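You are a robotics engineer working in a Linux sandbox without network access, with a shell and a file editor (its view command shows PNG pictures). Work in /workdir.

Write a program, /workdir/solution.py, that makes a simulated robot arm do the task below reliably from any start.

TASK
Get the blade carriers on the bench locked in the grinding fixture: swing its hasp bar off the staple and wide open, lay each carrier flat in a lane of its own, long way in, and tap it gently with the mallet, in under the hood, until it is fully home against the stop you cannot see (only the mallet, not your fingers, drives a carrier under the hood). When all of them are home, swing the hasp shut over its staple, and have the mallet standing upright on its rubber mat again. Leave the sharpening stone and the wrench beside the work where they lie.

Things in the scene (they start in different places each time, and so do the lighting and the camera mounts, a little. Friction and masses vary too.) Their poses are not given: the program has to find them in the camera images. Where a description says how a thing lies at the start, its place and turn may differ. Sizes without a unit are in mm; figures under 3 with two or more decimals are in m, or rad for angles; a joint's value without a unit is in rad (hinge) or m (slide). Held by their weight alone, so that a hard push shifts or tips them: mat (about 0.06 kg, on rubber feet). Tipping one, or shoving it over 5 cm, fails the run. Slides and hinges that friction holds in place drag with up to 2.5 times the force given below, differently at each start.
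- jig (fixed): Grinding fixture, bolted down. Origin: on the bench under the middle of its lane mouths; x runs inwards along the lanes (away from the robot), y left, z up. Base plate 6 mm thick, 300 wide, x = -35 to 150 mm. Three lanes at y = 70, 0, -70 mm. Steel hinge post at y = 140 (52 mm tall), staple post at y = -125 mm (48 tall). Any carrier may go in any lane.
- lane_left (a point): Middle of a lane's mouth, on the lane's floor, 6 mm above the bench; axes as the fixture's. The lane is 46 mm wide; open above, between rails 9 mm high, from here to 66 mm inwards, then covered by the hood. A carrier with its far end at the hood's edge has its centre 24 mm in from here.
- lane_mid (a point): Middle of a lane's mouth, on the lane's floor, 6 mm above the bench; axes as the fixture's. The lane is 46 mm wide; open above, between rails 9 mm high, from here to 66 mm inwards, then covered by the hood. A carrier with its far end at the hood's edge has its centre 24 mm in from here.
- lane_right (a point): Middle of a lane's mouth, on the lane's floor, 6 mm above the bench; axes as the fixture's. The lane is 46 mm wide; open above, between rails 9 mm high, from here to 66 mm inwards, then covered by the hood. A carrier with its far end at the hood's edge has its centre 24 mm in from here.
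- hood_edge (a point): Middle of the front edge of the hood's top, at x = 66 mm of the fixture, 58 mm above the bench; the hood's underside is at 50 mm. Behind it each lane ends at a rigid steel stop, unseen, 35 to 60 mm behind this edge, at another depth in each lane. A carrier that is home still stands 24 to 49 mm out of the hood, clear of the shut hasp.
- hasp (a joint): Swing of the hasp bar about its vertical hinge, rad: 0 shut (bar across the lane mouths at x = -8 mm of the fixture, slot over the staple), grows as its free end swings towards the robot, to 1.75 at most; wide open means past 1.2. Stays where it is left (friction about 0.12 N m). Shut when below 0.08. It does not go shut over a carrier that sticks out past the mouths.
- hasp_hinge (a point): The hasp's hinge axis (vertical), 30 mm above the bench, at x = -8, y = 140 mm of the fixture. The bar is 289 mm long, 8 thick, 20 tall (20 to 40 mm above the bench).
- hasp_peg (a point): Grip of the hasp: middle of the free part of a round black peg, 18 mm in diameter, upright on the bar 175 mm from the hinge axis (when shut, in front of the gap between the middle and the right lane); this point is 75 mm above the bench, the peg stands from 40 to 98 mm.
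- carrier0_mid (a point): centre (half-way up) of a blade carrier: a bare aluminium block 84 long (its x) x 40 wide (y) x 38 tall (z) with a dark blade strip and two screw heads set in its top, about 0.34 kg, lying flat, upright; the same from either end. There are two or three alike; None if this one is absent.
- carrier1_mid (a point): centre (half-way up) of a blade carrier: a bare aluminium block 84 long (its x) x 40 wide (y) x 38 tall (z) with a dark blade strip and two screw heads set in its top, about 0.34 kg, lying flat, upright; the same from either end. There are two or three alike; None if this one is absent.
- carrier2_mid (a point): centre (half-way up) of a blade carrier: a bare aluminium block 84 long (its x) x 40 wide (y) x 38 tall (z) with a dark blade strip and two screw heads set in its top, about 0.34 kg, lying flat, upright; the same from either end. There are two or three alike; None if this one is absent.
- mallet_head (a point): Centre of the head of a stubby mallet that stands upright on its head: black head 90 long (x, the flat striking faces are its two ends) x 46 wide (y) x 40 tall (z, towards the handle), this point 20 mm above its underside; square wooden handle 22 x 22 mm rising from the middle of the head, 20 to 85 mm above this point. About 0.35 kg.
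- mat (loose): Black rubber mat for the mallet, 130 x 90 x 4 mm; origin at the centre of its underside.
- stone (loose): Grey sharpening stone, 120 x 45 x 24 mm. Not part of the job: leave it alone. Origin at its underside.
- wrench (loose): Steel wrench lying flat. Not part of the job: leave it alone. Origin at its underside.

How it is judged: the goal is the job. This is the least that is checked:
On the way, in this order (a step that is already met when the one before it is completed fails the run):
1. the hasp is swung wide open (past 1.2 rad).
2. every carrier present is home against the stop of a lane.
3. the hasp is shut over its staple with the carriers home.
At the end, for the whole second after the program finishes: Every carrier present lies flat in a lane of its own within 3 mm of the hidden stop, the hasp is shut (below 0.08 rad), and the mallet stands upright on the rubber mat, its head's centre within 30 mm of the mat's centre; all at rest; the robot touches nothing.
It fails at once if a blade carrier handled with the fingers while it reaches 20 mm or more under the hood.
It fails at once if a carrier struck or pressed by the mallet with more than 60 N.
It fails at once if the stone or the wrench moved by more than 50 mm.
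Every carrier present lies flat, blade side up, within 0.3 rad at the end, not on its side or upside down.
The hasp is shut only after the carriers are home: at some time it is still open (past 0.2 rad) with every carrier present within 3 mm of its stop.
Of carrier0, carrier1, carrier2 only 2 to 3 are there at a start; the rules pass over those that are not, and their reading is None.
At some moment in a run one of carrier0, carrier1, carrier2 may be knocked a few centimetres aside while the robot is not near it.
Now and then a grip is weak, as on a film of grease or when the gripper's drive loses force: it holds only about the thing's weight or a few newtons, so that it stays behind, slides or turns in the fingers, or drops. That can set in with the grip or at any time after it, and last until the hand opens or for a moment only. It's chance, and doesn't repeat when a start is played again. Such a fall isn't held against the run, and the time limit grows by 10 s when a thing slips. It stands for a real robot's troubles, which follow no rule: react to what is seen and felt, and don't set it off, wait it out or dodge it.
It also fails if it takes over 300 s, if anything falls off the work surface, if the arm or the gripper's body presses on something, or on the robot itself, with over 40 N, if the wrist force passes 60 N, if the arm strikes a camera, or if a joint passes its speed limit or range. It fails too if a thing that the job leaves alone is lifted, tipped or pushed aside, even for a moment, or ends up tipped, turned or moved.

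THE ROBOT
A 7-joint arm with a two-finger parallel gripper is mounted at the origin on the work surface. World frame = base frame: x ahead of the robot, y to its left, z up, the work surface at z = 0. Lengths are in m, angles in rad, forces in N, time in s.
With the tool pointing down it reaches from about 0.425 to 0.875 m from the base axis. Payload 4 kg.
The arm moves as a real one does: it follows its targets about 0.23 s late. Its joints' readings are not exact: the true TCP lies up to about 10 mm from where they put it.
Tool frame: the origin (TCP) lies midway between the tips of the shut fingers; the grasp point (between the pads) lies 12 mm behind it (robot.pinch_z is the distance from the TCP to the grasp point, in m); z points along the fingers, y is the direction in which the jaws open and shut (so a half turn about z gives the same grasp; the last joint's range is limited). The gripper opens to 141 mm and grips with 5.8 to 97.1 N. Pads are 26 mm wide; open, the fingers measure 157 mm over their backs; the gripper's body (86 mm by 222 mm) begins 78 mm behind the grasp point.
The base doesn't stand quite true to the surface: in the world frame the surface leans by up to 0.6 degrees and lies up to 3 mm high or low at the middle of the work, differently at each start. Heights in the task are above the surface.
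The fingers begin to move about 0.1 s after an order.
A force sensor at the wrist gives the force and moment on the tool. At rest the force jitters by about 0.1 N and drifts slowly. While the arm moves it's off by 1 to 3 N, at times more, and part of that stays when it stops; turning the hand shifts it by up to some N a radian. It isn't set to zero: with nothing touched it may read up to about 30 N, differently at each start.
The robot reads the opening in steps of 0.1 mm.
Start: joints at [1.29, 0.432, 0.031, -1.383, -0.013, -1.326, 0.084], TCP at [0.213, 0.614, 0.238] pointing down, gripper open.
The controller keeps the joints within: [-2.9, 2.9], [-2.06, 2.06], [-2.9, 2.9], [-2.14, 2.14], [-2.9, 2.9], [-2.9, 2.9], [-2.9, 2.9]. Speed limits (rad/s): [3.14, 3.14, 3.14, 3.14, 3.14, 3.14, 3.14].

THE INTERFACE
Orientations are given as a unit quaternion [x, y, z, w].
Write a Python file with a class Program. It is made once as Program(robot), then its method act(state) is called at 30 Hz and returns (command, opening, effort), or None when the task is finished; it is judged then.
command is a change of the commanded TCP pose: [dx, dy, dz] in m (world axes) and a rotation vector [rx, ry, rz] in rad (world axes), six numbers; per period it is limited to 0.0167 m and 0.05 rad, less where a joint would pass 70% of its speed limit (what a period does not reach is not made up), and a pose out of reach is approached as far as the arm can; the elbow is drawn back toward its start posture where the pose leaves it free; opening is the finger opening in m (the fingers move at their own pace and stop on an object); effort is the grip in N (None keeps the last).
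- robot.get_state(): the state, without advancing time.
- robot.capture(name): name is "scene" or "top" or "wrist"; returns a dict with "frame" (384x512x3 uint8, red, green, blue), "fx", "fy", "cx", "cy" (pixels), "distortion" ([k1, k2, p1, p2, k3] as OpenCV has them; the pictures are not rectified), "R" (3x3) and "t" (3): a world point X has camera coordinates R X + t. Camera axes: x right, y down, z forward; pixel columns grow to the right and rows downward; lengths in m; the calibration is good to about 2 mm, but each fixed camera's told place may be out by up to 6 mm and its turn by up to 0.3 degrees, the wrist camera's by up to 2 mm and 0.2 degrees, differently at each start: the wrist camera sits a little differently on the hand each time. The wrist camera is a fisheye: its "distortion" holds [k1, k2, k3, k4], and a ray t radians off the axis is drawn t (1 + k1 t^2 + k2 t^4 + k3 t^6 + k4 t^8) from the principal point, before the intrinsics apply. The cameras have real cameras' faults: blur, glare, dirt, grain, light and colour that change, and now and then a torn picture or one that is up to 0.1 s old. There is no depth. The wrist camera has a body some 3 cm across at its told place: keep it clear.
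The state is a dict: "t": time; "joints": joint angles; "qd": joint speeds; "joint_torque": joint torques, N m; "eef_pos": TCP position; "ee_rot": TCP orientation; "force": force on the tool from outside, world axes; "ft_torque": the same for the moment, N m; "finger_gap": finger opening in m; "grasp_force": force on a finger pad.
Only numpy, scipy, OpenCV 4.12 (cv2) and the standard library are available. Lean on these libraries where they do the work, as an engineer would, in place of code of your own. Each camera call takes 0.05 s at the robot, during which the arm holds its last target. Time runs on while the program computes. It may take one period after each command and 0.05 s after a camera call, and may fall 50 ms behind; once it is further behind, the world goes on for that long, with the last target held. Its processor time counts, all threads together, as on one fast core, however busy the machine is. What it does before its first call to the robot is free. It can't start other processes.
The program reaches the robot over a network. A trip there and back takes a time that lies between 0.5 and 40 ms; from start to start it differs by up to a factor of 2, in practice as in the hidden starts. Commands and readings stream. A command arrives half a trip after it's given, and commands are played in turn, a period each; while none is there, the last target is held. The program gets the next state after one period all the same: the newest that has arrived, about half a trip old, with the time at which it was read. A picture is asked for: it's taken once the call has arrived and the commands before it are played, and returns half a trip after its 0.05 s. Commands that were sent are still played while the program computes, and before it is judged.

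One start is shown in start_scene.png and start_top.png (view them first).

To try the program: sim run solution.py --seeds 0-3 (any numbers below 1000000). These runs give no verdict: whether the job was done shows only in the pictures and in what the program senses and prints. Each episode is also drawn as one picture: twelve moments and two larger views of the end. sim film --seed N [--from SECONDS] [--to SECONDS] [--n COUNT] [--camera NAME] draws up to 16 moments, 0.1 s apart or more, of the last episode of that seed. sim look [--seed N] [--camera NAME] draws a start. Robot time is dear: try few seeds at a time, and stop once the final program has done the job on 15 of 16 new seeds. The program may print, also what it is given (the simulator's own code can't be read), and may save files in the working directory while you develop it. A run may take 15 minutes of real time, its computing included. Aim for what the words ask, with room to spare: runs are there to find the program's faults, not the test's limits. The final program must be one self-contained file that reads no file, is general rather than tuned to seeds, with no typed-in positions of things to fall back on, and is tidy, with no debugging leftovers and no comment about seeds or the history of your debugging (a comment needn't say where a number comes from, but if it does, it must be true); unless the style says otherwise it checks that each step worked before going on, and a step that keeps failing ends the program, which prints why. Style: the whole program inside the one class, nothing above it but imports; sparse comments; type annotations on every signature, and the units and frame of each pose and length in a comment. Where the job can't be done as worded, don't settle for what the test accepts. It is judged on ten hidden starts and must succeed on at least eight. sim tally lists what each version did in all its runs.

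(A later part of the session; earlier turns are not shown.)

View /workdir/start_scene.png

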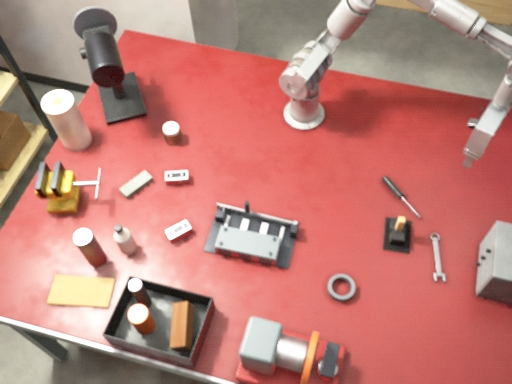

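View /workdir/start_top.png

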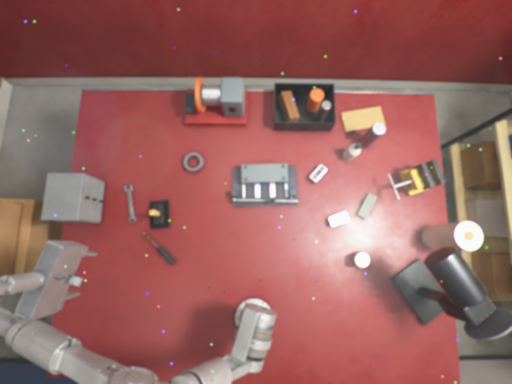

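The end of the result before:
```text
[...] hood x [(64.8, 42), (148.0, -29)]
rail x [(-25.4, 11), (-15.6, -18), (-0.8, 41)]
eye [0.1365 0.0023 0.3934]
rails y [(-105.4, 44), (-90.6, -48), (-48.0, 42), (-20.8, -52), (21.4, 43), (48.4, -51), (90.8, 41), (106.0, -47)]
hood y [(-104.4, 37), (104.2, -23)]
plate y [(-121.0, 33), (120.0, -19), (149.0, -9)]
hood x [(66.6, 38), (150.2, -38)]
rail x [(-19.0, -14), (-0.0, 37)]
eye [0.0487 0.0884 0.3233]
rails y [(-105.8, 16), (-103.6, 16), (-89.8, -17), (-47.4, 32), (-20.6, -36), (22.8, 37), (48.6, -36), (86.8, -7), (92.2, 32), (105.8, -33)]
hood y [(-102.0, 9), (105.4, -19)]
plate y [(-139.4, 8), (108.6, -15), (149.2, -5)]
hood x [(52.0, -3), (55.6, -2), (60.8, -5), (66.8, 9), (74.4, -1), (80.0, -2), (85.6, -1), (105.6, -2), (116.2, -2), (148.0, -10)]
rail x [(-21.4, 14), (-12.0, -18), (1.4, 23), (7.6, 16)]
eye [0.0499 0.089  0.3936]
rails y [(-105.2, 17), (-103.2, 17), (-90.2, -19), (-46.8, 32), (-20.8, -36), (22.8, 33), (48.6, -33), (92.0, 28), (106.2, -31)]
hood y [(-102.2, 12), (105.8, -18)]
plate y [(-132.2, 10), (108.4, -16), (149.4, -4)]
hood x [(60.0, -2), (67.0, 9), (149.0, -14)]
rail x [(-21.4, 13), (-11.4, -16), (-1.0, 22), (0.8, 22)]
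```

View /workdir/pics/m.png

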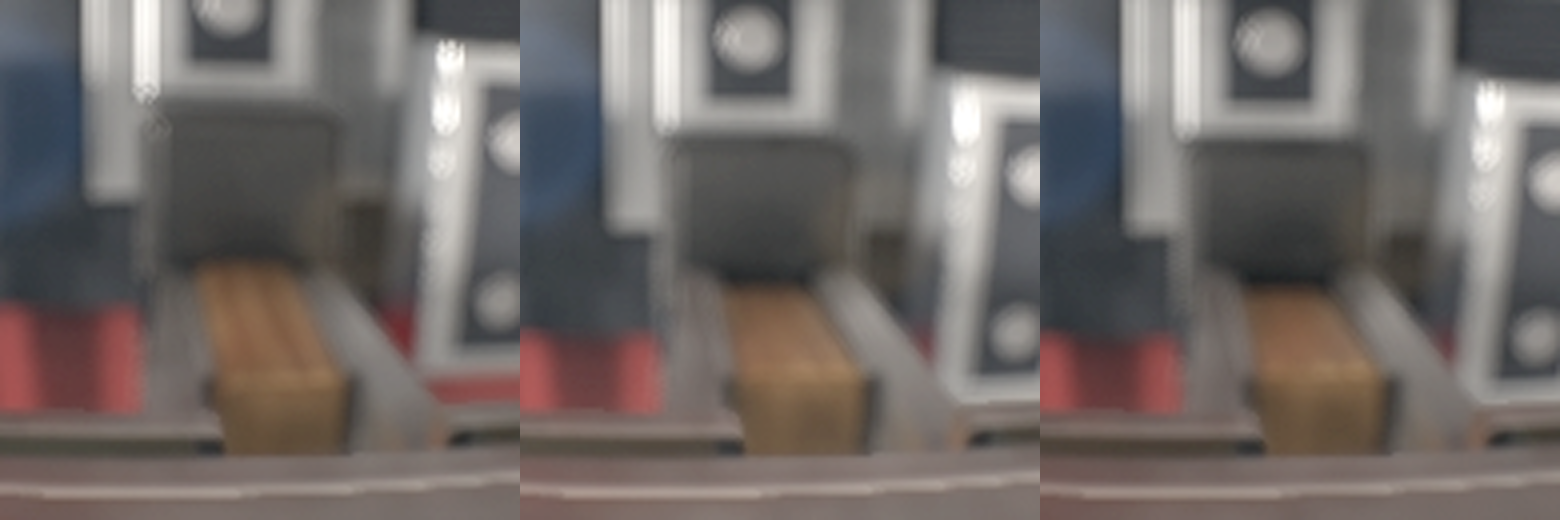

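```bash
cd /workdir; cat > ed.py <<'E'
def sub(f,*pairs):
    s=open(f).read()
    for a,b in zip(pairs[::2],pairs[1::2]):
        assert s.count(a)==1,(f,a,s.count(a))
        s=s.replace(a,b)
    open(f,'w').write(s)
def cut(f,a,b,new):
    s=open(f).read(); i=s.index(a); j=s.index(b,i+1) if b else len(s)
    open(f,'w').write(s[:i]+new+s[j:])
E
cat > e1.py <<'E'
from ed import *
sub('vision.txt',"(0.066, 0.150, -0.105, 0.105)","(0.066, 0.149, -0.103, 0.103)","self.RAIL_Z, 0.004,","self.RAIL_Z, 0.009,")
sub('head.txt',"0.105, 0.047","0.105, 0.050","        self.hasp = 0.0\n        self.loose: list = []\n        self.tails: list = [None] * 3\n",
'''        self.hasp = 0.0  # rad
        self.loose: list = []  # poses of the carriers still to be laid
        self.tails: dict = {}  # lane: x of its carrier's rear end, fixture frame
        self.homes: dict = {}  # lane: the same, as seen with the carrier against its stop
        self.mallet_out = False
        self.load = 0.0  # width of what the fingers carry, m
        self.origin = np.zeros(5)  # hand pose at which the load was taken
''',"    def __init__",'''    class Slip(Miss):
        """The load has moved in the fingers or left them."""

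    def __init__''')
sub('motion.txt',"self.opening, self.effort\n\n","""self.opening, self.effort
        if self.load and self.state["finger_gap"] < self.load - 0.006:
            self.load = 0.0
            raise self.Slip("the load fell from the fingers")

""")
cut('task.txt',"    def tail_in","    # -------",'''    def tail_in(self, view: dict, lane: int) -> Optional[float]:
        """x, fixture frame, of the rear end of a carrier that lies in the lane."""
        centre = self.hand_at(self.jig, (0, self.LANES[lane], self.FLOOR_Z + self.CARRIER_TOP))
        score, pose = self.search([view], self.tail_pattern, self.GREEN, centre, (0.056, 0.012),
                                  (-0.07, 0, 0.07), 0.001)[0]
        x, y, _ = self.to_local(self.jig, self.to_world(pose, (-self.CARRIER_HALF, 0, 0)))
        print('  tail', lane, round(x, 4), round(y - self.LANES[lane], 4), round(score, 2)) #DBG
        return x if score > 0.68 and abs(y - self.LANES[lane]) < 0.007 else None

    def check_lanes(self) -> Generator:
        """Updates which carriers lie in their lanes and which of these are still home."""
        first = yield from self.look(self.jig, 0.02)
        yield from self.wait(0.15)
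        second = self.capture()
        for lane in list(self.tails):
            seen = [x for x in (self.tail_in(first, lane), self.tail_in(second, lane)) if x is not None]
            if not seen:
                view = yield from self.look(self.jig, -0.02, self.LANES[lane])
                seen = [x for x in [self.tail_in(view, lane)] if x is not None]
            if not seen or max(seen) < self.homes.get(lane, -1) - 0.004:
                self.homes.pop(lane, None)
            if seen:
                self.tails[lane] = min(seen)
            else:
                del self.tails[lane]
                self.loose.insert(0, self.hand_at(self.jig, (0, self.LANES[lane], self.FLOOR_Z))[:4])

''')
cut('task.txt',"    def pick(",None,'''    def pick(self, pose: np.ndarray, grip_z: float, width: float, effort: float) -> Generator:
        """Takes the thing at pose from above, across its y axis, and lifts it a little."""
        self.opening = width + 0.018
        self.origin = self.hand_at(pose, (0, 0, grip_z))
        yield from self.travel(np.r_[self.origin[:2], self.hand[2], self.origin[3:]])
        yield from self.jaws(self.opening)
        if not (yield from self.move(self.origin, 0.1, 8)):
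            raise self.Miss("the fingers landed on something")
        yield from self.settle()
        empty = self.force(6)[2]
        yield from self.jaws(0, 15)
        yield from self.jaws(0, effort)
        yield from self.move_z(self.origin[2] + 0.012)
        yield from self.wait(0.4)
        print('  picked', self.state['t'], self.state['finger_gap'], self.state['grasp_force'], empty - self.force(5)[2]) #DBG
        if abs(self.state["finger_gap"] - width) > 0.003 or empty - self.force(5)[2] < 1.0:
            raise self.Miss("the grip did not lift it")
        self.load = width

    def carry(self, goal: np.ndarray) -> Generator:
        """Takes the load to above the hand pose goal, high enough for what stands on the way."""
        tall = [self.peg_hand(self.hasp, 0)[:2]] + ([] if self.mallet_out else [self.mallet[:2]])
        way = np.array([self.between(self.hand, goal, u)[:2] for u in np.linspace(0, 1, 30)])
        crowded = np.linalg.norm(way[:, None] - tall, axis=-1).min() < 0.08
        hang = self.MALLET_GRIP_Z if self.mallet_out else self.CARRIER_GRIP_Z
        height = self.jig[2] + hang + (0.13 if crowded else 0.078)
        yield from self.move_z(height)
        yield from self.travel(np.r_[goal[:2], height, goal[3:]], 0.001)

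    def lower(self, z: float, margin: float = 0.012) -> Generator:
        """Lowers the load until it rests, which is due at TCP height z; gives how much higher it was."""
        if self.hand[2] > z + margin and not (yield from self.move_z(z + margin, 0.07, 7)):
            yield from self.wait(0.3)
        if not (yield from self.touch_down(self.hand[2] - z + 0.015)):
            raise self.Miss("the load found nothing to rest on")
        print('  rests', self.state['t'], self.hand[2] - z) #DBG
        return self.hand[2] - z

    def release(self) -> Generator:
        self.load = 0.0
        yield from self.jaws(min(self.state["finger_gap"] + 0.016, 0.14))

    def hand_for(self, pose: np.ndarray, held: np.ndarray) -> np.ndarray:
        """Hand pose that brings the load, which is now at the pose held, to pose."""
        hand = self.measured()
        return self.hand_at(pose, self.to_local(held, hand[:3]), hand[3] - held[3])

    # ---------------------------------------------------------------- the carriers

    def take_carrier(self) -> Generator:
        first = yield from self.look(self.on_bench(self.loose[0]))
        pose, rating = self.carrier_in(first, self.loose[0], 0.07)
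        if rating < 0.62:
            raise self.Miss("the carrier is not where it was")
        pose[3] = self.on_bench(pose)[3]
        yield from self.travel(self.hand_at(self.on_bench(pose), (0, 0, self.CLEAR_Z - 0.01)))
        pose, share = self.fit([first, self.capture()], self.carrier_edges, self.GREEN, pose)
        print('  two views', pose, share) #DBG
        self.loose[0] = pose
        if share < 0.45:
            raise self.Miss("two views of the carrier disagree")
        # Where the gripper's body would come down on the mallet's handle, the grip is higher.
        beside_mallet = (np.abs(self.to_local(pose, self.mallet[:3]))[:2] < (0.08, 0.15)).all()
        grip_z = self.CARRIER_GRIP_Z + 0.008 * beside_mallet
        yield from self.pick(pose, grip_z, 0.04, 60)
        return grip_z

    def lay_carrier(self) -> Generator:
        free = [lane for lane in range(3) if lane not in self.tails]
        lane = min(free, key=lambda i: abs(self.LANES[i] - self.to_local(self.jig, self.loose[0][:3])[1]))
        seat = self.hand_at(self.jig, (self.LAY_X, self.LANES[lane], self.FLOOR_Z))
        grip_z = yield from self.take_carrier()
        try:
            yield from self.carry(seat)
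            due = self.measured()[:4] - (0, 0, grip_z, 0)
            held, share = self.fit([self.capture()], self.carrier_edges, self.GREEN, due, 0.002)
            print('  held', self.to_local(self.measured(), held[:3]), held[3] - self.measured()[3], share) #DBG
            goal = self.hand_for(seat, held if share > 0.5 else due)
            yield from self.move(np.r_[goal[:2], self.hand[2], goal[3:]])
            if (yield from self.lower(goal[2], 0.015)) > 0.02:
                raise self.Miss("the carrier did not go down into its lane")
        except self.Slip:
            self.loose[0] = self.on_bench(self.measured())
            raise
        yield from self.release()
        self.loose.pop(0)
        self.tails[lane] = self.LAY_X - self.CARRIER_HALF
        yield from self.check_lanes()
        if lane not in self.tails:
            raise self.Miss("the carrier does not lie in its lane")
        print(f"Carrier laid in lane {lane}")

    # ---------------------------------------------------------------- the mallet

    def find_mallet(self) -> Generator:
        view = yield from self.look(self.on_bench(self.mallet))
        up = (0, 0, self.HANDLE_TOP, 0)
        score, pose = self.search([view], self.handle_pattern, self.GREEN, self.mallet + up,
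                                  (0.04, 0.04), np.linspace(-0.75, 0.75, 16), 0.001)[0]
        pose, share = self.fit([view], self.handle_edges, self.GREEN, pose - up, 0.002)
        print('  handle', score, pose, share, self.fit([view], self.head_edges, self.GREEN, pose, 0.002)) #DBG
        if score < 0.6 or share < 0.5:
            raise self.Miss("the mallet is not standing where it was")
        self.mallet = pose
        mat, share = self.fit([view], self.mat_edges, self.RED, self.mat, 0.001)
        print('  mat', mat, share) #DBG
        if share > 0.6:
            self.mat = mat
        return view

    def take_mallet(self) -> Generator:
        """The jaws close along the head, so that a blow cannot swing the mallet between the pads."""
        view = yield from self.find_mallet()
        yaw = self.nearest(self.mallet[3] + np.pi / 2, self.bearing(self.mallet) - 0.7)
        yield from self.travel(np.r_[self.mallet[:2], self.mallet[2] + self.CLEAR_Z, yaw, 0])
        pose, share = self.fit([view, self.capture()], self.handle_edges, self.GREEN, self.mallet)
        print('  two views', pose, share) #DBG
        if share < 0.4:
            raise self.Miss("two views of the mallet disagree")
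        yield from self.pick(np.r_[pose[:3], yaw], self.MALLET_GRIP_Z, 0.022, 90)
        self.mallet_out = True

    def mallet_hand(self, x: float, lane: int, z: float = 0.024) -> np.ndarray:
        """Hand pose with the striking face at x and the head's underside at z, fixture frame."""
        return self.hand_at(self.jig, (x - self.HEAD_HALF, self.LANES[lane], z + self.MALLET_GRIP_Z), -np.pi / 2)

    def tap(self, lane: int, x: float, advance: float) -> Generator:
        """One stroke at a rear end at x, fixture frame; gives the x the face reached and the blow, N."""
        zero, start = self.force(3), len(self.forces)
        if (yield from self.move(self.mallet_hand(x + advance, lane), 0.05, 30)):
            yield from self.wait(0.25)
        reached = self.to_local(self.jig, self.state["eef_pos"])[0] + self.HEAD_HALF
        yield from self.move(self.mallet_hand(reached - 0.01, lane), limit=np.inf)
        yield from self.wait(0.3)
        print('tap', round(self.state['t'], 1), round(reached, 4), round(((zero - self.forces[start:]) @ self.turn(self.jig[3])[:, 0]).max(), 1), round(self.state['grasp_force']), round(self.force(3)[2], 1), (1000 * (self.state['eef_pos'] - self.hand[:3])).round(1), end='') #DBG
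        return reached, ((zero - self.forces[start:]) @ self.turn(self.jig[3])[:, 0]).max()

    def tap_home(self, lane: int) -> Generator:
        yield from self.move(self.mallet_hand(min(*self.tails.values(), -0.01) - 0.025, lane), 0.1, 10)
        yield from self.settle()
        x, solid = self.tail_in(self.capture(), lane) or self.tails[lane], 0
        for _ in range(20):
            advance = float(np.clip(self.HOME_X[0] + 0.002 - x, 0.007, 0.013))
            reached, blow = yield from self.tap(lane, x, advance)
            solid = solid + 1 if blow > 7 and reached - x < 0.0015 else 0
            x, seen = reached, self.tail_in(self.capture(), lane)
            self.tails[lane] = seen or x
            if solid == 2 or x > self.HOME_X[1] + 0.012:
                break
        yield from self.move(self.mallet_hand(min(*self.tails.values(), -0.01) - 0.025, lane), 0.15)
        if solid < 2 or not self.HOME_X[0] - 0.006 < self.tails[lane] < self.HOME_X[1] + 0.006:
            raise self.Miss("the carrier did not come up against its stop")
        self.homes[lane] = self.tails[lane]
        print(f"Lane {lane} home: rear end at {1000 * self.tails[lane]:.0f} mm, last blow {blow:.0f} N")

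    def use_mallet(self) -> Generator:
        yield from self.take_mallet()
        try:
            lanes = sorted(set(self.tails) - set(self.homes))
            if lanes:
                ready = self.mallet_hand(min(*self.tails.values(), -0.025) - 0.03, 1)
                yield from self.carry(ready)
                if not (yield from self.move(ready, 0.07, 8)):
                    raise self.Miss("the mallet came down on something")
            for lane in lanes:
                yield from self.tap_home(lane)
            rest = self.hand_at(self.on_bench(self.mat), (0, 0, self.MAT_TOP + self.MALLET_GRIP_Z))
            rest[3] = self.nearest(rest[3] + np.pi / 2, self.bearing(rest) - 0.7)
            yield from self.carry(rest)
            yield from self.lower(rest[2])
        finally:
            self.mallet = self.on_bench(self.measured() + (0, 0, 0, np.pi / 2, 0), self.MAT_TOP)
        yield from self.release()
        yield from self.find_mallet()
        off = np.linalg.norm(self.mallet[:2] - self.mat[:2])
        if off > 0.015:
            raise self.Miss("the mallet is off the middle of its mat")
        self.mallet_out = False
        print(f"Mallet stands {1000 * off:.0f} mm from the middle of its mat")

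    # ---------------------------------------------------------------- the job

    def seat_carriers(self) -> Generator:
        while self.loose:
            yield from self.lay_carrier()
        if self.mallet_out or len(self.homes) < len(self.tails):
            yield from self.use_mallet()
        yield from self.check_lanes()
        if self.loose or len(self.homes) < len(self.tails):
            raise self.Miss("a carrier has left its stop")

    def clear_hand(self) -> Generator:
        """Puts back what is still held and rises clear of the work."""
        yield from self.wait(0.4)
        if self.load:
            yield from self.carry(self.origin)
            yield from self.lower(self.origin[2])
        yield from self.release()
        yield from self.move_z(max(self.hand[2], self.jig[2] + self.CLEAR_Z))

    def attempt(self, name: str, action: Callable, tries: int) -> Generator:
        for _ in range(tries):
            try:
                return (yield from action())
            except self.Miss as miss:
                print(f"{self.state['t']:.0f} s, {name}: {miss}")
            yield from self.clear_hand()
        raise RuntimeError(f"{name} failed {tries} times")

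    def run(self) -> Generator:
        self.hand = self.measured()
        yield from self.attempt("finding the work", self.find_work, 3)
        yield from self.attempt("opening the hasp", lambda: self.swing_hasp(self.HASP_OPEN), 3)
        yield from self.attempt("seating the carriers", self.seat_carriers, 4)
        yield from self.attempt("shutting the hasp", lambda: self.swing_hasp(0.0), 3)
        print(f"Done: {len(self.homes)} carriers locked in")
''')
cut('motion.txt',"    def move(","    def move_z",'''    def between(self, start: np.ndarray, goal: np.ndarray, u: float) -> np.ndarray:
        """Hand pose a share u of the way: straight if the goal is near, else round the base."""
        hand = start + u * (goal - start)
        if np.linalg.norm(goal[:2] - start[:2]) > 0.15:
            bearing = (1 - u) * self.bearing(start) + u * self.bearing(goal)
            hand[:2] = self.turn(bearing)[:2, 0] * ((1 - u) * np.hypot(*start[:2]) + u * np.hypot(*goal[:2]))
        return hand

    def move(self, goal: np.ndarray, speed: float = 0.4, limit: float = 20.0) -> Generator:
        """To the hand pose goal; speed is the peak, m/s, and limit as for follow."""
        start, change = self.hand, goal - self.hand
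        distance = np.linalg.norm(change[:3])
        seconds = max(1.5 * distance / speed, 1.25 * np.linalg.norm(change[3:]), np.sqrt(6 * distance))
        vertical = np.hypot(*change[:2]) < 0.001
        return (yield from self.follow(lambda u: self.between(start, goal, u), seconds, limit, (vertical, vertical, 0)))

''')
E
python3 e1.py; sh build.sh; time sim run dev.py --seeds 9-12
```

```text
seed 9: ran (24.66 s, 1.23 s of it while the program computed)
  peaks (forces smoothed over 0.04 s; joint_speed as a share of its limit): {'wrist_N': 42.85, 'joint_speed': 0.36}
  printed:
    jig [ 0.6546 -0.0589  0.      0.05  ] [ 0.6682 -0.0721 -0.0013  0.0966] 0.5128205128205128
      mat [ 0.565   0.3868 -0.0015 -0.1403] 0.82 0.68
      mat [ 0.565   0.3883 -0.0015 -0.1454] 0.78 0.65
      mat [ 0.7312  0.2849 -0.001   0.3479] 0.38 0.27
      mat [ 0.7301  0.2893 -0.0026  0.4015] 0.52 0.15
      carrier [ 0.4838 -0.2704  0.0038  0.1521] 0.85 0.87
      carrier [ 0.4831 -0.2698  0.0019  0.1491] 0.86 0.9
      carrier [0.4112 0.2495 0.0041 0.0453] 0.85 0.84
      carrier [0.4114 0.2504 0.0021 0.0585] 0.83 0.82
      carrier [ 0.504  -0.462  -0.0013  0.    ] 0.63 0.0
      carrier [ 0.5409 -0.4617 -0.0013  0.0101] 0.55 0.27
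      carrier [ 0.7129 -0.3909 -0.0013 -0.6545] 0.0 0.0
      carrier [ 0.7252 -0.3978 -0.0032  0.0038] 0.32 0.27
      carrier [ 0.5361 -0.4654 -0.0013  0.0078] 0.53 0.34
      carrier [ 0.5409 -0.4613 -0.0013  0.0152] 0.46 0.28
      carrier [ 0.2961 -0.4494 -0.0013 -2.2689] 0.33 0.0
      carrier [ 0.2958 -0.4514 -0.0013 -2.3998] 0.24 0.0
      carrier [ 0.7351  0.2827 -0.0019  0.2663] 0.15 0.31
      carrier [ 0.7276  0.2758 -0.0004  1.0351] 0.26 0.18
      carrier [ 0.3817  0.5387 -0.0013  0.9584] 0.39 0.28
      carrier [ 0.3867  0.5283 -0.0013  0.9553] 0.31 0.28
    bump 15.3083 [0.1847 0.2374 8.2293] [ 0.6636 -0.1077  0.0774  1.6673  0.    ]
    16 s, opening the hasp: the fingers landed on the peg
    bump 18.4417 [-0.2864  0.8295  8.6245] [ 0.6636 -0.1077  0.0774  1.6673  0.    ]
    19 s, opening the hasp: the fingers landed on the peg
    bump 21.575 [-0.4614  0.528   8.13  ] [ 0.6636 -0.1077  0.0774  1.6673  0.    ]
    22 s, opening the hasp: the fingers landed on the peg
    Stopped at 23 s: opening the hasp failed 3 times
    data/run_109281862.pkl
seed 10: ran (238.4 s, 1.97 s of it while the program computed)
  peaks (forces smoothed over 0.04 s; joint_speed as a share of its limit): {'wrist_N': 14.98, 'joint_speed': 0.4}
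  printed:
    jig [ 0.5311 -0.0034  0.     -0.15  ] [ 0.5314 -0.009  -0.0001 -0.1301] 0.8846153846153846
      mat [ 0.6338 -0.3065 -0.0077  0.065 ] 0.8 0.71
      mat [ 0.6311 -0.3045 -0.0019  0.0683] 0.7 0.84
      mat [ 0.7326  0.2942 -0.0001  0.2137] 0.3 0.18
      mat [ 0.7373  0.2976 -0.0018  0.306 ] 0.51 0.22
      carrier [ 0.3843 -0.3739  0.0053 -0.3119] 0.91 0.98
      carrier [ 0.3855 -0.3725  0.0062 -0.306 ] 0.82 0.78
      carrier [0.5968 0.3713 0.0028 1.607 ] 0.79 0.89
      carrier [0.596  0.371  0.0032 1.62  ] 0.73 0.82
      carrier [0.3289 0.3014 0.0054 0.6317] 0.82 0.98
      carrier [0.3232 0.3024 0.0025 0.6119] 0.4 0.43
      carrier [ 0.478  -0.4395 -0.0001 -0.3927] 0.63 0.0
      carrier [ 0.4837 -0.4335 -0.0001 -0.3927] 0.6 0.0
      carrier [ 0.4822 -0.0911  0.0026 -1.7657] 0.49 0.44
      carrier [ 0.4797 -0.1095 -0.0003 -1.7663] 0.48 0.42
      carrier [ 0.2313 -0.4479 -0.0001 -2.138 ] 0.35 0.0
      carrier [ 0.215  -0.4563 -0.0001 -2.0246] 0.32 0.1
    Hasp swung to 1.491 rad
      carrier [ 0.3833 -0.3744  0.0042 -0.313 ] 0.91 1.0
      two views [ 0.3835 -0.3746  0.0036 -0.3135] 0.8796296296296297
      picked 30.1667 0.039712 59.996132254600525 3.8316522897388103
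      held [ 0.0006  0.0019 -0.0191] 4.6047335359067354e-05 1.0
      rests 37.3417 0.0018934152998383615
      tail 2 -0.024 -0.0 0.94
      tail 2 -0.024 -0.0 0.94
    Carrier laid in lane 2
      carrier [0.3285 0.3016 0.006  0.6296] 0.87 0.86
      two views [0.3288 0.3016 0.0051 0.6335] 0.7962962962962963
      picked 47.6083 0.039712 59.98049318790436 3.1110192316998293
      held [ 0.0006  0.0017 -0.0201] -0.007455023895591467 0.8863636363636364
      rests 54.1167 0.001091348173258233
      tail 2 -0.024 -0.0 0.94
      tail 2 -0.023 -0.0 0.94
      tail 0 -0.024 -0.0014 0.91
      tail 0 -0.024 -0.0014 0.92
    Carrier laid in lane 0
      carrier [0.6391 0.36   0.0031 1.6127] 0.92 0.97
      two views [0.6393 0.3602 0.0025 1.6144] 0.9537037037037037
      picked 65.4167 0.039712 59.968584179878235 3.9251363037427525
      held [ 0.0004  0.0017 -0.0196] -7.38329259900028e-05 0.9347826086956522
      rests 72.7917 0.0003737114107342822
      tail 2 -0.024 -0.0 0.94
      tail 2 -0.024 -0.0 0.93
      tail 0 -0.024 -0.0014 0.91
      tail 0 -0.024 -0.0014 0.91
      tail 1 -0.024 -0.0 0.94
      tail 1 -0.023 -0.0 0.95
    Carrier laid in lane 1
      handle 0.9217671155929565 [ 0.6382 -0.3051  0.0038 -0.0511] 1.0 (array([ 0.6371, -0.3061,  0.0017, -0.0503]), 0.6470588235294118)
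      mat [ 0.6305 -0.3062 -0.0017  0.0668] 0.9636363636363636
      two views [ 0.6382 -0.3052  0.0011 -0.0283] 0.5
      picked 84.7917 0.021624 89.80564293335192 3.8411510283463235
      tail 0 -0.02 -0.0004 0.86
    tap 92.4 -0.0078 1.7 90 1.7 [ 0.8 -0.5 -0.6]  tail 0 -0.007 -0.0004 0.88
    tap 94.0 0.0042 1.9 90 1.6 [ 0.8  1.1 -0.7]  tail 0 0.005 -0.0014 0.85
    tap 95.6 0.016 1.6 90 1.2 [ 0.8  1.  -0.8]  tail 0 0.017 -0.0014 0.84
    tap 97.1 0.0218 2.3 90 1.4 [ 0.8  1.1 -0.8]  tail 0 0.023 -0.0014 0.83
    tap 98.5 0.0275 2.7 90 1.5 [ 0.9  0.8 -0.8]  tail 0 0.029 -0.0014 0.83
    tap 99.9 0.0331 2.1 90 1.7 [ 0.9  0.7 -0.8]  tail 0 0.034 -0.0004 0.82
    tap 101.5 0.0345 7.8 90 2.2 [ 1.1  0.1 -0.5]  tail 0 0.034 -0.0004 0.84
    tap 103.0 0.0346 8.8 90 1.2 [ 1.3 -0.  -0.5]  tail 0 0.034 -0.0004 0.85
    Lane 0 home: rear end at 34 mm, last blow 9 N
      tail 1 -0.02 0.0024 0.87
    tap 107.4 -0.0078 1.8 90 1.4 [ 0.9  0.7 -0.6]  tail 1 -0.007 0.001 0.9
    tap 109.1 0.004 1.6 90 1.6 [ 1.   0.8 -0.7]  tail 1 0.005 -0.0004 0.85
    tap 110.7 0.0159 2.2 90 1.4 [ 0.9  0.6 -0.7]  tail 1 0.017 0.0006 0.84
    tap 112.1 0.0215 2.6 90 1.9 [ 0.9  0.2 -0.7]  tail 1 0.023 0.0006 0.84
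    tap 113.6 0.0256 4.9 90 0.9 [ 1.6  0.3 -0.4]  tail 1 0.026 0.0006 0.84
    tap 115.1 0.0259 9.2 90 1.3 [ 1.5  0.3 -0.3]  tail 1 0.026 0.0006 0.84
    tap 116.6 0.0259 9.4 90 1.4 [ 1.5  0.4 -0.3]  tail 1 0.026 0.0006 0.84
    Lane 1 home: rear end at 26 mm, last blow 9 N
      tail 2 -0.021 -0.0004 0.88
    tap 121.9 -0.0089 1.4 90 1.7 [ 0.8 -0.5 -0.4]  tail 2 -0.008 -0.0004 0.92
    tap 123.6 0.0029 2.0 90 1.7 [ 0.8 -0.5 -0.4]  tail 2 0.004 -0.0004 0.88
    tap 125.2 0.0147 2.5 90 1.8 [ 0.9 -0.4 -0.5]  tail 2 0.016 0.0006 0.86
    tap 126.6 0.0203 2.9 90 1.6 [ 0.8 -1.  -0.4]  tail 2 0.021 0.0006 0.86
    tap 128.1 0.0258 2.4 90 1.4 [ 0.8 -1.  -0.5]  tail 2 0.027 0.0006 0.86
    tap 129.5 0.0314 2.8 90 1.6 [ 0.7 -1.  -0.5]  tail 2 0.032 0.0006 0.85
    tap 131.0 0.0369 2.7 90 1.3 [ 0.8 -1.  -0.5]  tail 2 0.038 0.0006 0.85
    tap 132.5 0.0409 4.8 90 2.2 [ 1.2 -0.8 -0.3]  tail 2 0.04 0.0006 0.84
    tap 134.0 0.0411 8.3 90 1.6 [ 1.4 -0.8 -0.2]  tail 2 0.041 0.0006 0.84
    tap 135.5 0.0411 9.0 90 1.9 [ 1.5 -0.9 -0.1]  tail 2 0.041 0.0006 0.84
    Lane 2 home: rear end at 41 mm, last blow 9 N
      rests 143.7083 -0.003272361488132841
      handle 0.916666567325592 [ 0.628  -0.3064  0.0037  0.0578] 1.0 (array([ 0.6272, -0.3056, -0.0036,  0.0909]), 0.7647058823529411)
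      mat [ 0.6284 -0.306  -0.0029  0.0577] 0.9545454545454546
    Mallet stands 0 mm from the middle of its mat
      tail 2 0.038 0.0034 0.88
      tail 2 0.038 0.0034 0.88
      tail 0 0.029 -0.0004 0.89
      tail 0 0.029 -0.0014 0.89
      tail 1 0.022 0.002 0.92
      tail 1 0.022 0.002 0.92
    149 s, seating the carriers: a carrier has left its stop
      handle 0.9199726581573486 [ 0.6281 -0.3061  0.0035  0.0544] 1.0 (array([ 0.6273, -0.3068, -0.0015,  0.0441]), 0.6764705882352942)
      mat [ 0.6288 -0.3059 -0.0029  0.0613] 0.9090909090909091
      two views [ 0.628  -0.3061  0.0003  0.0664] 0.4166666666666667
      picked 159.4583 0.021624 89.77197967004031 3.722245422368657
      tail 0 0.034 -0.0004 0.79
    tap 168.2 0.0346 9.7 90 2.5 [ 1.1  0.3 -0.6]  tail 0 0.034 -0.0004 0.84
    tap 169.8 0.0346 8.9 90 1.5 [ 1.4 -0.2 -0.4]  tail 0 0.034 -0.0004 0.84
    Lane 0 home: rear end at 34 mm, last blow 9 N
      tail 1 0.025 0.0006 0.79
    tap 174.9 0.0259 9.0 90 1.4 [ 1.3  0.8 -0.6]  tail 1 0.026 0.0006 0.84
    tap 176.4 0.0259 9.7 90 1.2 [ 1.4  0.3 -0.5]  tail 1 0.026 0.0006 0.83
    Lane 1 home: rear end at 26 mm, last blow 10 N
      rests 184.3167 -0.0038424672778496483
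      handle 0.9153069853782654 [ 0.6264 -0.3062  0.0038  0.058 ] 1.0 (array([ 0.6255, -0.3067,  0.0011,  0.0401]), 0.7647058823529411)
      mat [ 0.6269 -0.306  -0.0038  0.0512] 0.9272727272727272
    Mallet stands 1 mm from the middle of its mat
      tail 2 0.038 0.0034 0.87
      tail 2 0.037 0.0034 0.88
      tail 0 0.029 -0.0004 0.88
      tail 0 0.029 -0.0004 0.88
      tail 1 0.022 0.002 0.92
      tail 1 0.022 0.002 0.93
    190 s, seating the carriers: a carrier has left its stop
      handle 0.9164604544639587 [ 0.6265 -0.306   0.0036  0.0498] 1.0 (array([ 0.6256, -0.306 , -0.0115,  0.0525]), 0.7941176470588235)
      mat [ 0.6272 -0.306  -0.0042  0.0514] 0.8909090909090909
      two views [ 0.6264 -0.306   0.002   0.0619] 0.375
    195 s, seating the carriers: two views of the mallet disagree
      handle 0.9187412858009338 [ 0.6263 -0.3061  0.0034  0.0608] 1.0 (array([ 0.6255, -0.3063, -0.0002,  0.0559]), 0.6470588235294118)
      mat [ 0.627  -0.3059 -0.0044  0.0541] 0.9363636363636364
      two views [ 0.6263 -0.3062  0.0016  0.0651] 0.4166666666666667
      picked 205.5083 0.021624 89.73800624487922 3.5925163516403154
      tail 0 0.034 -0.0004 0.79
    tap 214.3 0.0347 9.4 90 2.3 [ 1.1  0.3 -0.7]  tail 0 0.034 -0.0004 0.85
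    tap 215.9 0.0346 9.4 90 1.9 [ 1.3 -0.4 -0.5]  tail 0 0.034 -0.0004 0.85
    Lane 0 home: rear end at 34 mm, last blow 9 N
      tail 1 0.025 0.0006 0.77
    tap 221.0 0.0259 8.7 90 1.4 [ 1.4  0.6 -0.5]  tail 1 0.026 0.0006 0.85
    tap 222.5 0.0259 9.4 90 1.7 [ 1.4  0.2 -0.5]  tail 1 0.025 0.0006 0.83
    Lane 1 home: rear end at 25 mm, last blow 9 N
      rests 230.225 -0.0025310087220494215
      handle 0.9164443016052246 [ 0.6245 -0.3058  0.0037  0.0423] 1.0 (array([ 0.6236, -0.3061,  0.0011,  0.0455]), 0.6764705882352942)
      mat [ 0.6263 -0.3063 -0.0042  0.0561] 0.9272727272727272
    Mallet stands 2 mm from the middle of its mat
      tail 2 0.038 0.0034 0.87
      tail 2 0.038 0.0034 0.87
      tail 0 0.029 -0.0004 0.89
      tail 0 0.029 -0.0004 0.88
      tail 1 0.022 0.002 0.92
      tail 1 0.022 0.002 0.92
    236 s, seating the carriers: a carrier has left its stop
    Stopped at 237 s: seating the carriers failed 4 times
    data/run_85689639.pkl
seed 11: ran (155.52 s, 1.26 s of it while the program computed)
  peaks (forces smoothed over 0.04 s; joint_speed as a share of its limit): {'wrist_N': 15.96, 'joint_speed': 0.38}
  printed:
    jig [ 0.5476  0.1074  0.     -0.2   ] [ 0.5456  0.1062 -0.0041 -0.178 ] 0.7362637362637363
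      mat [ 0.7288  0.3246 -0.0037  0.4202] 0.29 0.27
      mat [ 0.7294  0.3288 -0.0083  0.6584] 0.52 0.22
      mat [ 0.5792  0.4127 -0.0082  0.5872] 0.7 0.64
      mat [ 0.5755  0.4173 -0.002   0.7139] 0.69 0.2
      mat [ 0.2853  0.4449 -0.0016  0.7852] 0.51 0.26
      mat [ 0.2788  0.4522 -0.0058  0.7772] 0.49 0.24
      carrier [ 0.3747 -0.3041  0.0024 -0.6672] 0.89 0.78
      carrier [ 0.3754 -0.3037  0.004  -0.6467] 0.74 0.69
      carrier [ 0.4928 -0.4804 -0.      0.1198] 0.83 0.9
      carrier [ 0.4927 -0.4785  0.004   0.1273] 0.68 0.6
      carrier [0.3898 0.3708 0.0035 0.281 ] 0.87 0.89
      carrier [ 0.3903  0.3689 -0.001   0.2826] 0.87 0.82
      carrier [ 0.4735 -0.3886 -0.0006 -0.0651] 0.59 0.24
      carrier [ 0.5264 -0.3884 -0.0037 -0.0573] 0.61 0.29
      carrier [ 0.5518 -0.3939 -0.0019 -0.0709] 0.61 0.44
      carrier [ 0.5601 -0.3932 -0.0041 -0.0715] 0.59 0.29
      carrier [ 0.2534 -0.4629 -0.0041 -2.2689] 0.34 0.0
      carrier [ 0.2517 -0.4727 -0.0041 -1.8762] 0.26 0.0
    Hasp swung to 1.493 rad
      carrier [0.3898 0.3714 0.0014 0.2876] 0.93 0.92
      two views [ 0.3901  0.3714 -0.0001  0.2859] 0.8333333333333334
      picked 29.175 0.039712 59.977580308914185 2.8582441014861657
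      held [ 0.0027  0.0008 -0.0169] -0.01188771023128235 0.8529411764705882
      rests 34.9583 0.006840680864103811
      tail 0 -0.026 -0.0034 0.92
      tail 0 -0.026 -0.002 0.93
    Carrier laid in lane 0
      carrier [ 0.4917 -0.4833  0.0017  0.1201] 0.91 1.0
      two views [ 0.4916 -0.4833  0.0025  0.1199] 0.6574074074074074
      picked 46.3583 0.039712 59.98974144458771 2.287244537784016
      held [ 0.0017 -0.0007 -0.0183] 0.022326400840050636 0.9487179487179487
      rests 52.9417 0.00484025399561808
      tail 0 -0.026 -0.002 0.92
      tail 0 -0.026 -0.0034 0.92
      tail 2 -0.025 0.0014 0.93
      tail 2 -0.025 0.0014 0.93
    Carrier laid in lane 2
      carrier [ 0.4253 -0.2884 -0.0006 -0.6699] 0.91 0.97
      two views [ 0.4253 -0.2886 -0.0013 -0.6742] 0.75
      picked 63.7083 0.039712 59.97593700885773 2.484154545308068
      held [ 0.0018 -0.0006 -0.0174] 0.012066538368458807 0.9487179487179487
      rests 70.2917 0.002408523818235364
      tail 0 -0.026 -0.002 0.93
      tail 0 -0.026 -0.002 0.92
      tail 2 -0.025 0.0014 0.93
      tail 2 -0.025 0.0014 0.92
      tail 1 -0.025 -0.0 0.93
      tail 1 -0.025 -0.0 0.94
    Carrier laid in lane 1
      handle 0.9361314177513123 [ 0.5796  0.4105 -0.0002  0.4432] 1.0 (array([ 0.5794,  0.4102, -0.0024,  0.4563]), 0.6764705882352942)
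      mat [ 0.5804  0.4123 -0.009   0.579 ] 0.8727272727272727
      two views [0.5796 0.4106 0.0061 0.4497] 0.4583333333333333
      picked 81.75 0.021624 89.9992311000824 3.360589729398306
      tail 0 -0.023 0.0016 0.91
    tap 89.4 -0.0103 1.3 90 -5.7 [ 1.2 -1.8 -0.7]  tail 0 -0.011 0.003 0.92
    tap 91.0 0.0026 0.9 90 -5.9 [ 1.1 -1.5 -0.8]  tail 0 0.003 0.002 0.92
    tap 92.6 0.0154 1.2 90 -5.5 [ 1.  -1.4 -0.9]  tail 0 0.016 0.0006 0.91
    tap 94.0 0.022 0.5 90 -5.4 [ 1.1 -1.7 -1. ]  tail 0 0.021 0.0006 0.91
    tap 95.5 0.028 0.5 90 -5.8 [ 0.9 -0.8 -1. ]  tail 0 0.028 0.0006 0.9
    tap 96.9 0.0335 2.7 90 -6.2 [ 2.6 -3.8 -0.7]  tail 0 0.032 0.0006 0.91
    tap 98.5 0.0338 10.1 90 -5.7 [ 2.1 -2.  -0.5]  tail 0 0.032 0.0006 0.91
    tap 100.0 0.0339 10.0 90 -5.7 [ 2.3 -2.3 -0.4]  tail 0 0.032 0.0006 0.91
    Lane 0 home: rear end at 32 mm, last blow 10 N
      tail 1 -0.023 0.004 0.91
    tap 104.4 -0.0103 1.3 90 -5.7 [ 0.9 -0.7 -0.8]  tail 1 -0.011 0.005 0.92
    tap 106.0 0.0028 0.7 90 -6.0 [ 0.8 -1.  -0.8]  tail 1 0.002 0.003 0.92
    tap 107.6 0.0159 1.1 90 -6.1 [ 0.9 -1.  -0.8]  tail 1 0.015 0.0006 0.91
    tap 109.1 0.0223 1.3 90 -6.1 [ 1.  -1.1 -0.9]  tail 1 0.022 0.0006 0.91
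    tap 110.6 0.0252 6.3 90 -6.3 [ 2.3 -2.5 -0.5]  tail 1 0.024 0.002 0.91
    tap 112.1 0.0254 10.1 90 -6.3 [ 2.2 -2.  -0.4]  tail 1 0.024 0.0006 0.91
    tap 113.6 0.0255 9.7 90 -6.0 [ 2.4 -2.  -0.3]  tail 1 0.024 0.0006 0.91
    Lane 1 home: rear end at 24 mm, last blow 10 N
      tail 2 -0.023 0.0064 0.91
    tap 117.9 -0.0104 1.1 90 -5.7 [ 0.9 -0.1 -0.7]  tail 2 -0.011 0.0064 0.91
    tap 119.5 0.0022 0.5 90 -5.9 [ 0.9 -0.5 -0.8]  tail 2 0.002 0.004 0.91
    tap 121.1 0.0149 1.0 90 -5.8 [ 0.8 -0.5 -0.8]  tail 2 0.014 0.003 0.9
    tap 122.6 0.0212 0.3 90 -5.6 [ 0.9 -1.  -0.8]  tail 2 0.021 0.002 0.9
    tap 124.0 0.0275 1.4 90 -5.6 [ 0.9 -1.  -0.8]  tail 2 0.027 0.002 0.91
    tap 125.5 0.0337 0.8 90 -5.3 [ 1.  -1.  -0.8]  tail 2 0.033 0.002 0.9
    tap 126.9 0.0399 1.1 90 -5.8 [ 0.9 -1.  -0.9]  tail 2 0.04 0.002 0.9
    tap 128.5 0.041 7.1 90 -5.9 [ 2.1 -1.9 -0.3]  tail 2 0.04 0.002 0.91
    tap 130.0 0.0411 9.9 90 -6.2 [ 2.5 -2.3 -0.3]  tail 2 0.04 0.002 0.9
    Lane 2 home: rear end at 40 mm, last blow 10 N
      rests 138.125 0.0058850621363513295
      handle 0.9372822046279907 [ 0.5767  0.4106 -0.0002  0.5658] 1.0 (array([ 0.5754,  0.411 , -0.0024,  0.5569]), 0.6029411764705882)
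      mat [ 0.5773  0.4104 -0.0091  0.5772] 0.8090909090909091
    Mallet stands 1 mm from the middle of its mat
      tail 0 0.029 -0.0034 0.92
      tail 0 0.029 -0.002 0.91
      tail 2 0.037 -0.0016 0.89
      tail 2 0.037 -0.0016 0.9
      tail 1 0.021 -0.002 0.93
      tail 1 0.021 -0.002 0.93
    Hasp swung to 0.002 rad
    Done: 3 carriers locked in
    data/run_120683840.pkl
seed 12: ran (185.12 s, 1.79 s of it while the program computed)
  peaks (forces smoothed over 0.04 s; joint_speed as a share of its limit): {'wrist_N': 21.58, 'joint_speed': 0.42}
  printed:
    jig [ 0.6111  0.0966  0.     -0.15  ] [ 0.6068  0.0929  0.0051 -0.1238] 0.45054945054945056
      mat [ 0.5378 -0.3706  0.0054  0.6789] 0.79 0.22
      mat [ 0.543  -0.3807  0.0006  0.4932] 0.67 0.69
      mat [0.7386 0.3418 0.0051 1.5963] 0.09 0.0
      mat [0.7493 0.3463 0.0049 1.2443] 0.6 0.19
      mat [0.2371 0.4517 0.0051 0.9023] 0.45 0.15
      mat [0.2585 0.4604 0.0051 0.7227] 0.36 0.0
      carrier [0.5795 0.3901 0.003  1.9976] 0.85 0.89
      carrier [0.5767 0.3914 0.0071 1.9981] 0.79 0.76
      carrier [0.5075 0.2406 0.0075 1.0808] 0.9 0.9
      carrier [0.5083 0.2387 0.0072 1.0832] 0.84 0.89
      carrier [ 0.4503 -0.4713  0.007  -1.5979] 0.86 0.93
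      carrier [ 0.4512 -0.4715  0.0088 -1.6053] 0.75 0.84
      carrier [ 0.5707 -0.5345  0.0051 -0.48  ] 0.21 0.0
      carrier [ 0.5821 -0.5324  0.005  -0.4684] 0.38 0.26
      carrier [ 0.2339 -0.4115  0.0097 -0.6703] 0.33 0.08
      carrier [ 0.2262 -0.4285  0.0057 -2.347 ] 0.23 0.11
      carrier [ 0.1915 -0.664   0.0051 -0.8727] 0.13 0.0
      carrier [ 0.1976 -0.6589  0.0051 -1.0036] 0.06 0.0
      carrier [0.7358 0.3526 0.0051 0.2182] 0.0 0.0
      carrier [ 0.7467  0.3424  0.0055 -0.2228] 0.15 0.13
      carrier [0.6092 0.3206 0.0047 1.9756] 0.4 0.1
      carrier [0.5946 0.3558 0.0051 2.0508] 0.3 0.0
    bump 20.2333 [  8.8546   0.2833 -19.5892] [0.4442 0.1999 0.0671 0.1894 0.    ]
    22 s, opening the hasp: the hasp stopped at 1.04 rad
    Hasp swung to 1.489 rad
      carrier [0.5071 0.2802 0.0046 0.5359] 0.87 0.98
      two views [0.5072 0.2806 0.002  0.533 ] 0.6111111111111112
      picked 37.5667 0.039712 59.947423338890076 4.474810214675616
      held [ 0.0019  0.0015 -0.0163] -0.026646724283817286 0.9210526315789473
      rests 45.2833 0.00038376537472548447
      tail 0 -0.024 -0.0034 0.93
      tail 0 -0.024 -0.0034 0.93
    Carrier laid in lane 0
      carrier [ 0.4511 -0.473   0.0101 -1.603 ] 0.87 0.94
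      two views [ 0.4511 -0.4734  0.009  -1.6031] 0.9074074074074074
      picked 56.3083 0.039712 59.99553322792053 2.6192523614724568
      held [ 0.0006  0.0009 -0.0168] -0.010007812587092713 0.8717948717948718
      rests 65.3917 0.0034228160006944813
      tail 0 -0.024 -0.0034 0.93
      tail 0 -0.024 -0.0034 0.92
      tail 2 -0.024 0.001 0.9
      tail 2 -0.024 0.001 0.9
    Carrier laid in lane 2
      carrier [0.6516 0.3995 0.0023 1.9983] 0.92 0.97
      two views [0.6517 0.3995 0.0021 1.9926] 0.9444444444444444
      picked 77.35 0.039712 59.99687612056732 3.698541867767805
      held [ 0.0009  0.0016 -0.0168] -0.037221673786998005 0.8529411764705882
      rests 85.4333 -0.00020266880048567387
      tail 0 -0.024 -0.0034 0.92
      tail 0 -0.024 -0.0034 0.93
      tail 2 -0.024 0.001 0.89
      tail 2 -0.024 0.0014 0.9
      tail 1 -0.024 -0.002 0.91
      tail 1 -0.024 -0.0024 0.93
    Carrier laid in lane 1
      handle 0.8975076079368591 [ 0.5489 -0.3832  0.0089  0.5179] 1.0 (array([ 0.5488, -0.3847,  0.008 ,  0.5432]), 0.27941176470588236)
      mat [ 0.5411 -0.3805 -0.0011  0.4861] 0.9090909090909091
      two views [ 0.5491 -0.3831  0.0059  0.5337] 1.0
      picked 97.7 0.021896 27.202210128307343 2.704062918405821
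    98 s, seating the carriers: the load fell from the fingers
      handle 0.8641069531440735 [ 0.5485 -0.3835  0.0088  0.5153] 1.0 (array([ 0.5487, -0.3857,  0.0079,  0.5248]), 0.25)
      mat [ 0.5401 -0.381  -0.002   0.4825] 0.9545454545454546
      two views [ 0.5485 -0.3834  0.0067  0.5075] 1.0
      picked 109.125 0.021624 89.99957084655762 3.9836271710474147
      tail 0 -0.023 -0.002 0.91
    tap 117.0 -0.0107 1.7 90 -5.6 [ 1.  -0.8 -1. ]  tail 0 -0.01 -0.001 0.92
    tap 118.7 0.0018 1.1 90 -5.7 [ 1.  -0.7 -1.2]  tail 0 0.002 -0.002 0.92
    tap 120.3 0.0142 1.0 90 -5.7 [ 1.  -0.8 -1.2]  tail 0 0.015 -0.0044 0.88
    tap 121.7 0.0204 1.5 90 -5.9 [ 1.  -0.8 -1.3]  tail 0 0.021 -0.0044 0.9
    tap 123.2 0.0265 0.9 90 -5.4 [ 1.  -0.8 -1.3]  tail 0 0.027 -0.0044 0.9
    tap 124.6 0.0317 3.0 90 -6.0 [ 1.9 -0.2 -0.9]  tail 0 0.032 -0.0054 0.91
    tap 126.1 0.032 9.2 90 -6.0 [ 2.1 -3.3 -0.7]  tail 0 0.032 -0.004 0.91
    tap 127.7 0.0321 10.1 90 -5.7 [ 2.3 -3.5 -0.6]  tail 0 0.032 -0.004 0.9
    Lane 0 home: rear end at 32 mm, last blow 10 N
      tail 1 -0.023 -0.0034 0.91
    tap 132.0 -0.0105 1.2 90 -6.1 [ 1.  -0.9 -0.9]  tail 1 -0.01 -0.002 0.92
    tap 133.6 0.0017 0.9 90 -5.6 [ 1.  -0.9 -1. ]  tail 1 0.002 -0.002 0.9
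    tap 135.2 0.0139 0.6 90 -5.6 [ 1.  -0.9 -1.1]  tail 1 0.015 -0.001 0.87
    tap 136.7 0.0198 0.9 90 -5.4 [ 1.1 -0.8 -1.1]  tail 1 0.021 -0.0034 0.86
    tap 138.2 0.0235 4.9 90 -5.5 [ 2.  -0.2 -0.6]  tail 1 0.023 -0.0034 0.91
    tap 139.7 0.0238 9.1 90 -5.3 [ 2.  -2.2 -0.5]  tail 1 0.023 -0.002 0.91
    tap 141.2 0.0237 8.8 90 -5.7 [ 2.2 -2.6 -0.4]  tail 1 0.023 -0.002 0.9
    Lane 1 home: rear end at 23 mm, last blow 9 N
      tail 2 -0.023 0.0 0.91
    tap 145.5 -0.0106 0.9 90 -5.7 [ 0.9 -0.8 -0.9]  tail 2 -0.01 -0.001 0.93
    tap 147.1 0.0017 1.0 90 -5.9 [ 0.9 -0.8 -1. ]  tail 2 0.002 0.001 0.9
    tap 148.7 0.0138 1.0 90 -5.8 [ 0.9 -0.7 -1. ]  tail 2 0.015 -0.0004 0.87
    tap 150.1 0.0198 0.9 90 -5.8 [ 1.  -0.7 -1.1]  tail 2 0.021 -0.0004 0.87
    tap 151.6 0.0257 0.3 90 -5.9 [ 1.  -0.6 -1.1]  tail 2 0.027 -0.0004 0.84
    tap 153.0 0.0317 0.8 90 -5.6 [ 1.  -0.5 -1.1]  tail 2 0.033 0.002 0.83
    tap 154.5 0.0376 1.0 90 -5.3 [ 1.  -0.6 -1.2]  tail 2 0.038 0.0006 0.85
    tap 156.0 0.0393 6.9 90 -6.1 [ 1.8  0.3 -0.6]  tail 2 0.039 0.0006 0.86
    tap 157.5 0.0394 9.8 90 -5.0 [ 1.9 -2.1 -0.5]  tail 2 0.039 0.0006 0.88
    tap 159.0 0.0393 9.1 90 -5.6 [ 2.3 -0.8 -0.5]  tail 2 0.039 0.0006 0.89
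    Lane 2 home: rear end at 39 mm, last blow 9 N
      rests 167.1667 -0.0030133334005679607
      handle 0.8859743475914001 [ 0.5388 -0.3813  0.0089  0.4575] 1.0 (array([ 0.5383, -0.3834,  0.0081,  0.4509]), 0.2647058823529412)
      mat [ 0.5392 -0.3812 -0.003   0.4784] 0.9636363636363636
    Mallet stands 0 mm from the middle of its mat
      tail 0 0.03 -0.0054 0.92
      tail 0 0.03 -0.0054 0.91
      tail 2 0.038 0.0044 0.91
      tail 2 0.038 0.0044 0.9
      tail 1 0.022 -0.001 0.93
      tail 1 0.022 -0.001 0.93
    Hasp swung to -0.005 rad
    Done: 3 carriers locked in
    data/run_84798704.pkl
seed 9 drawn, picture: /workdir/pics/film_8_9.png
seed 10 drawn, picture: /workdir/pics/film_8_10.png
seed 11 drawn, picture: /workdir/pics/film_8_11.png
seed 12 drawn, picture: /workdir/pics/film_8_12.png
4 run

real	5m55.188s
user	0m0.039s
sys	0m0.015s
```

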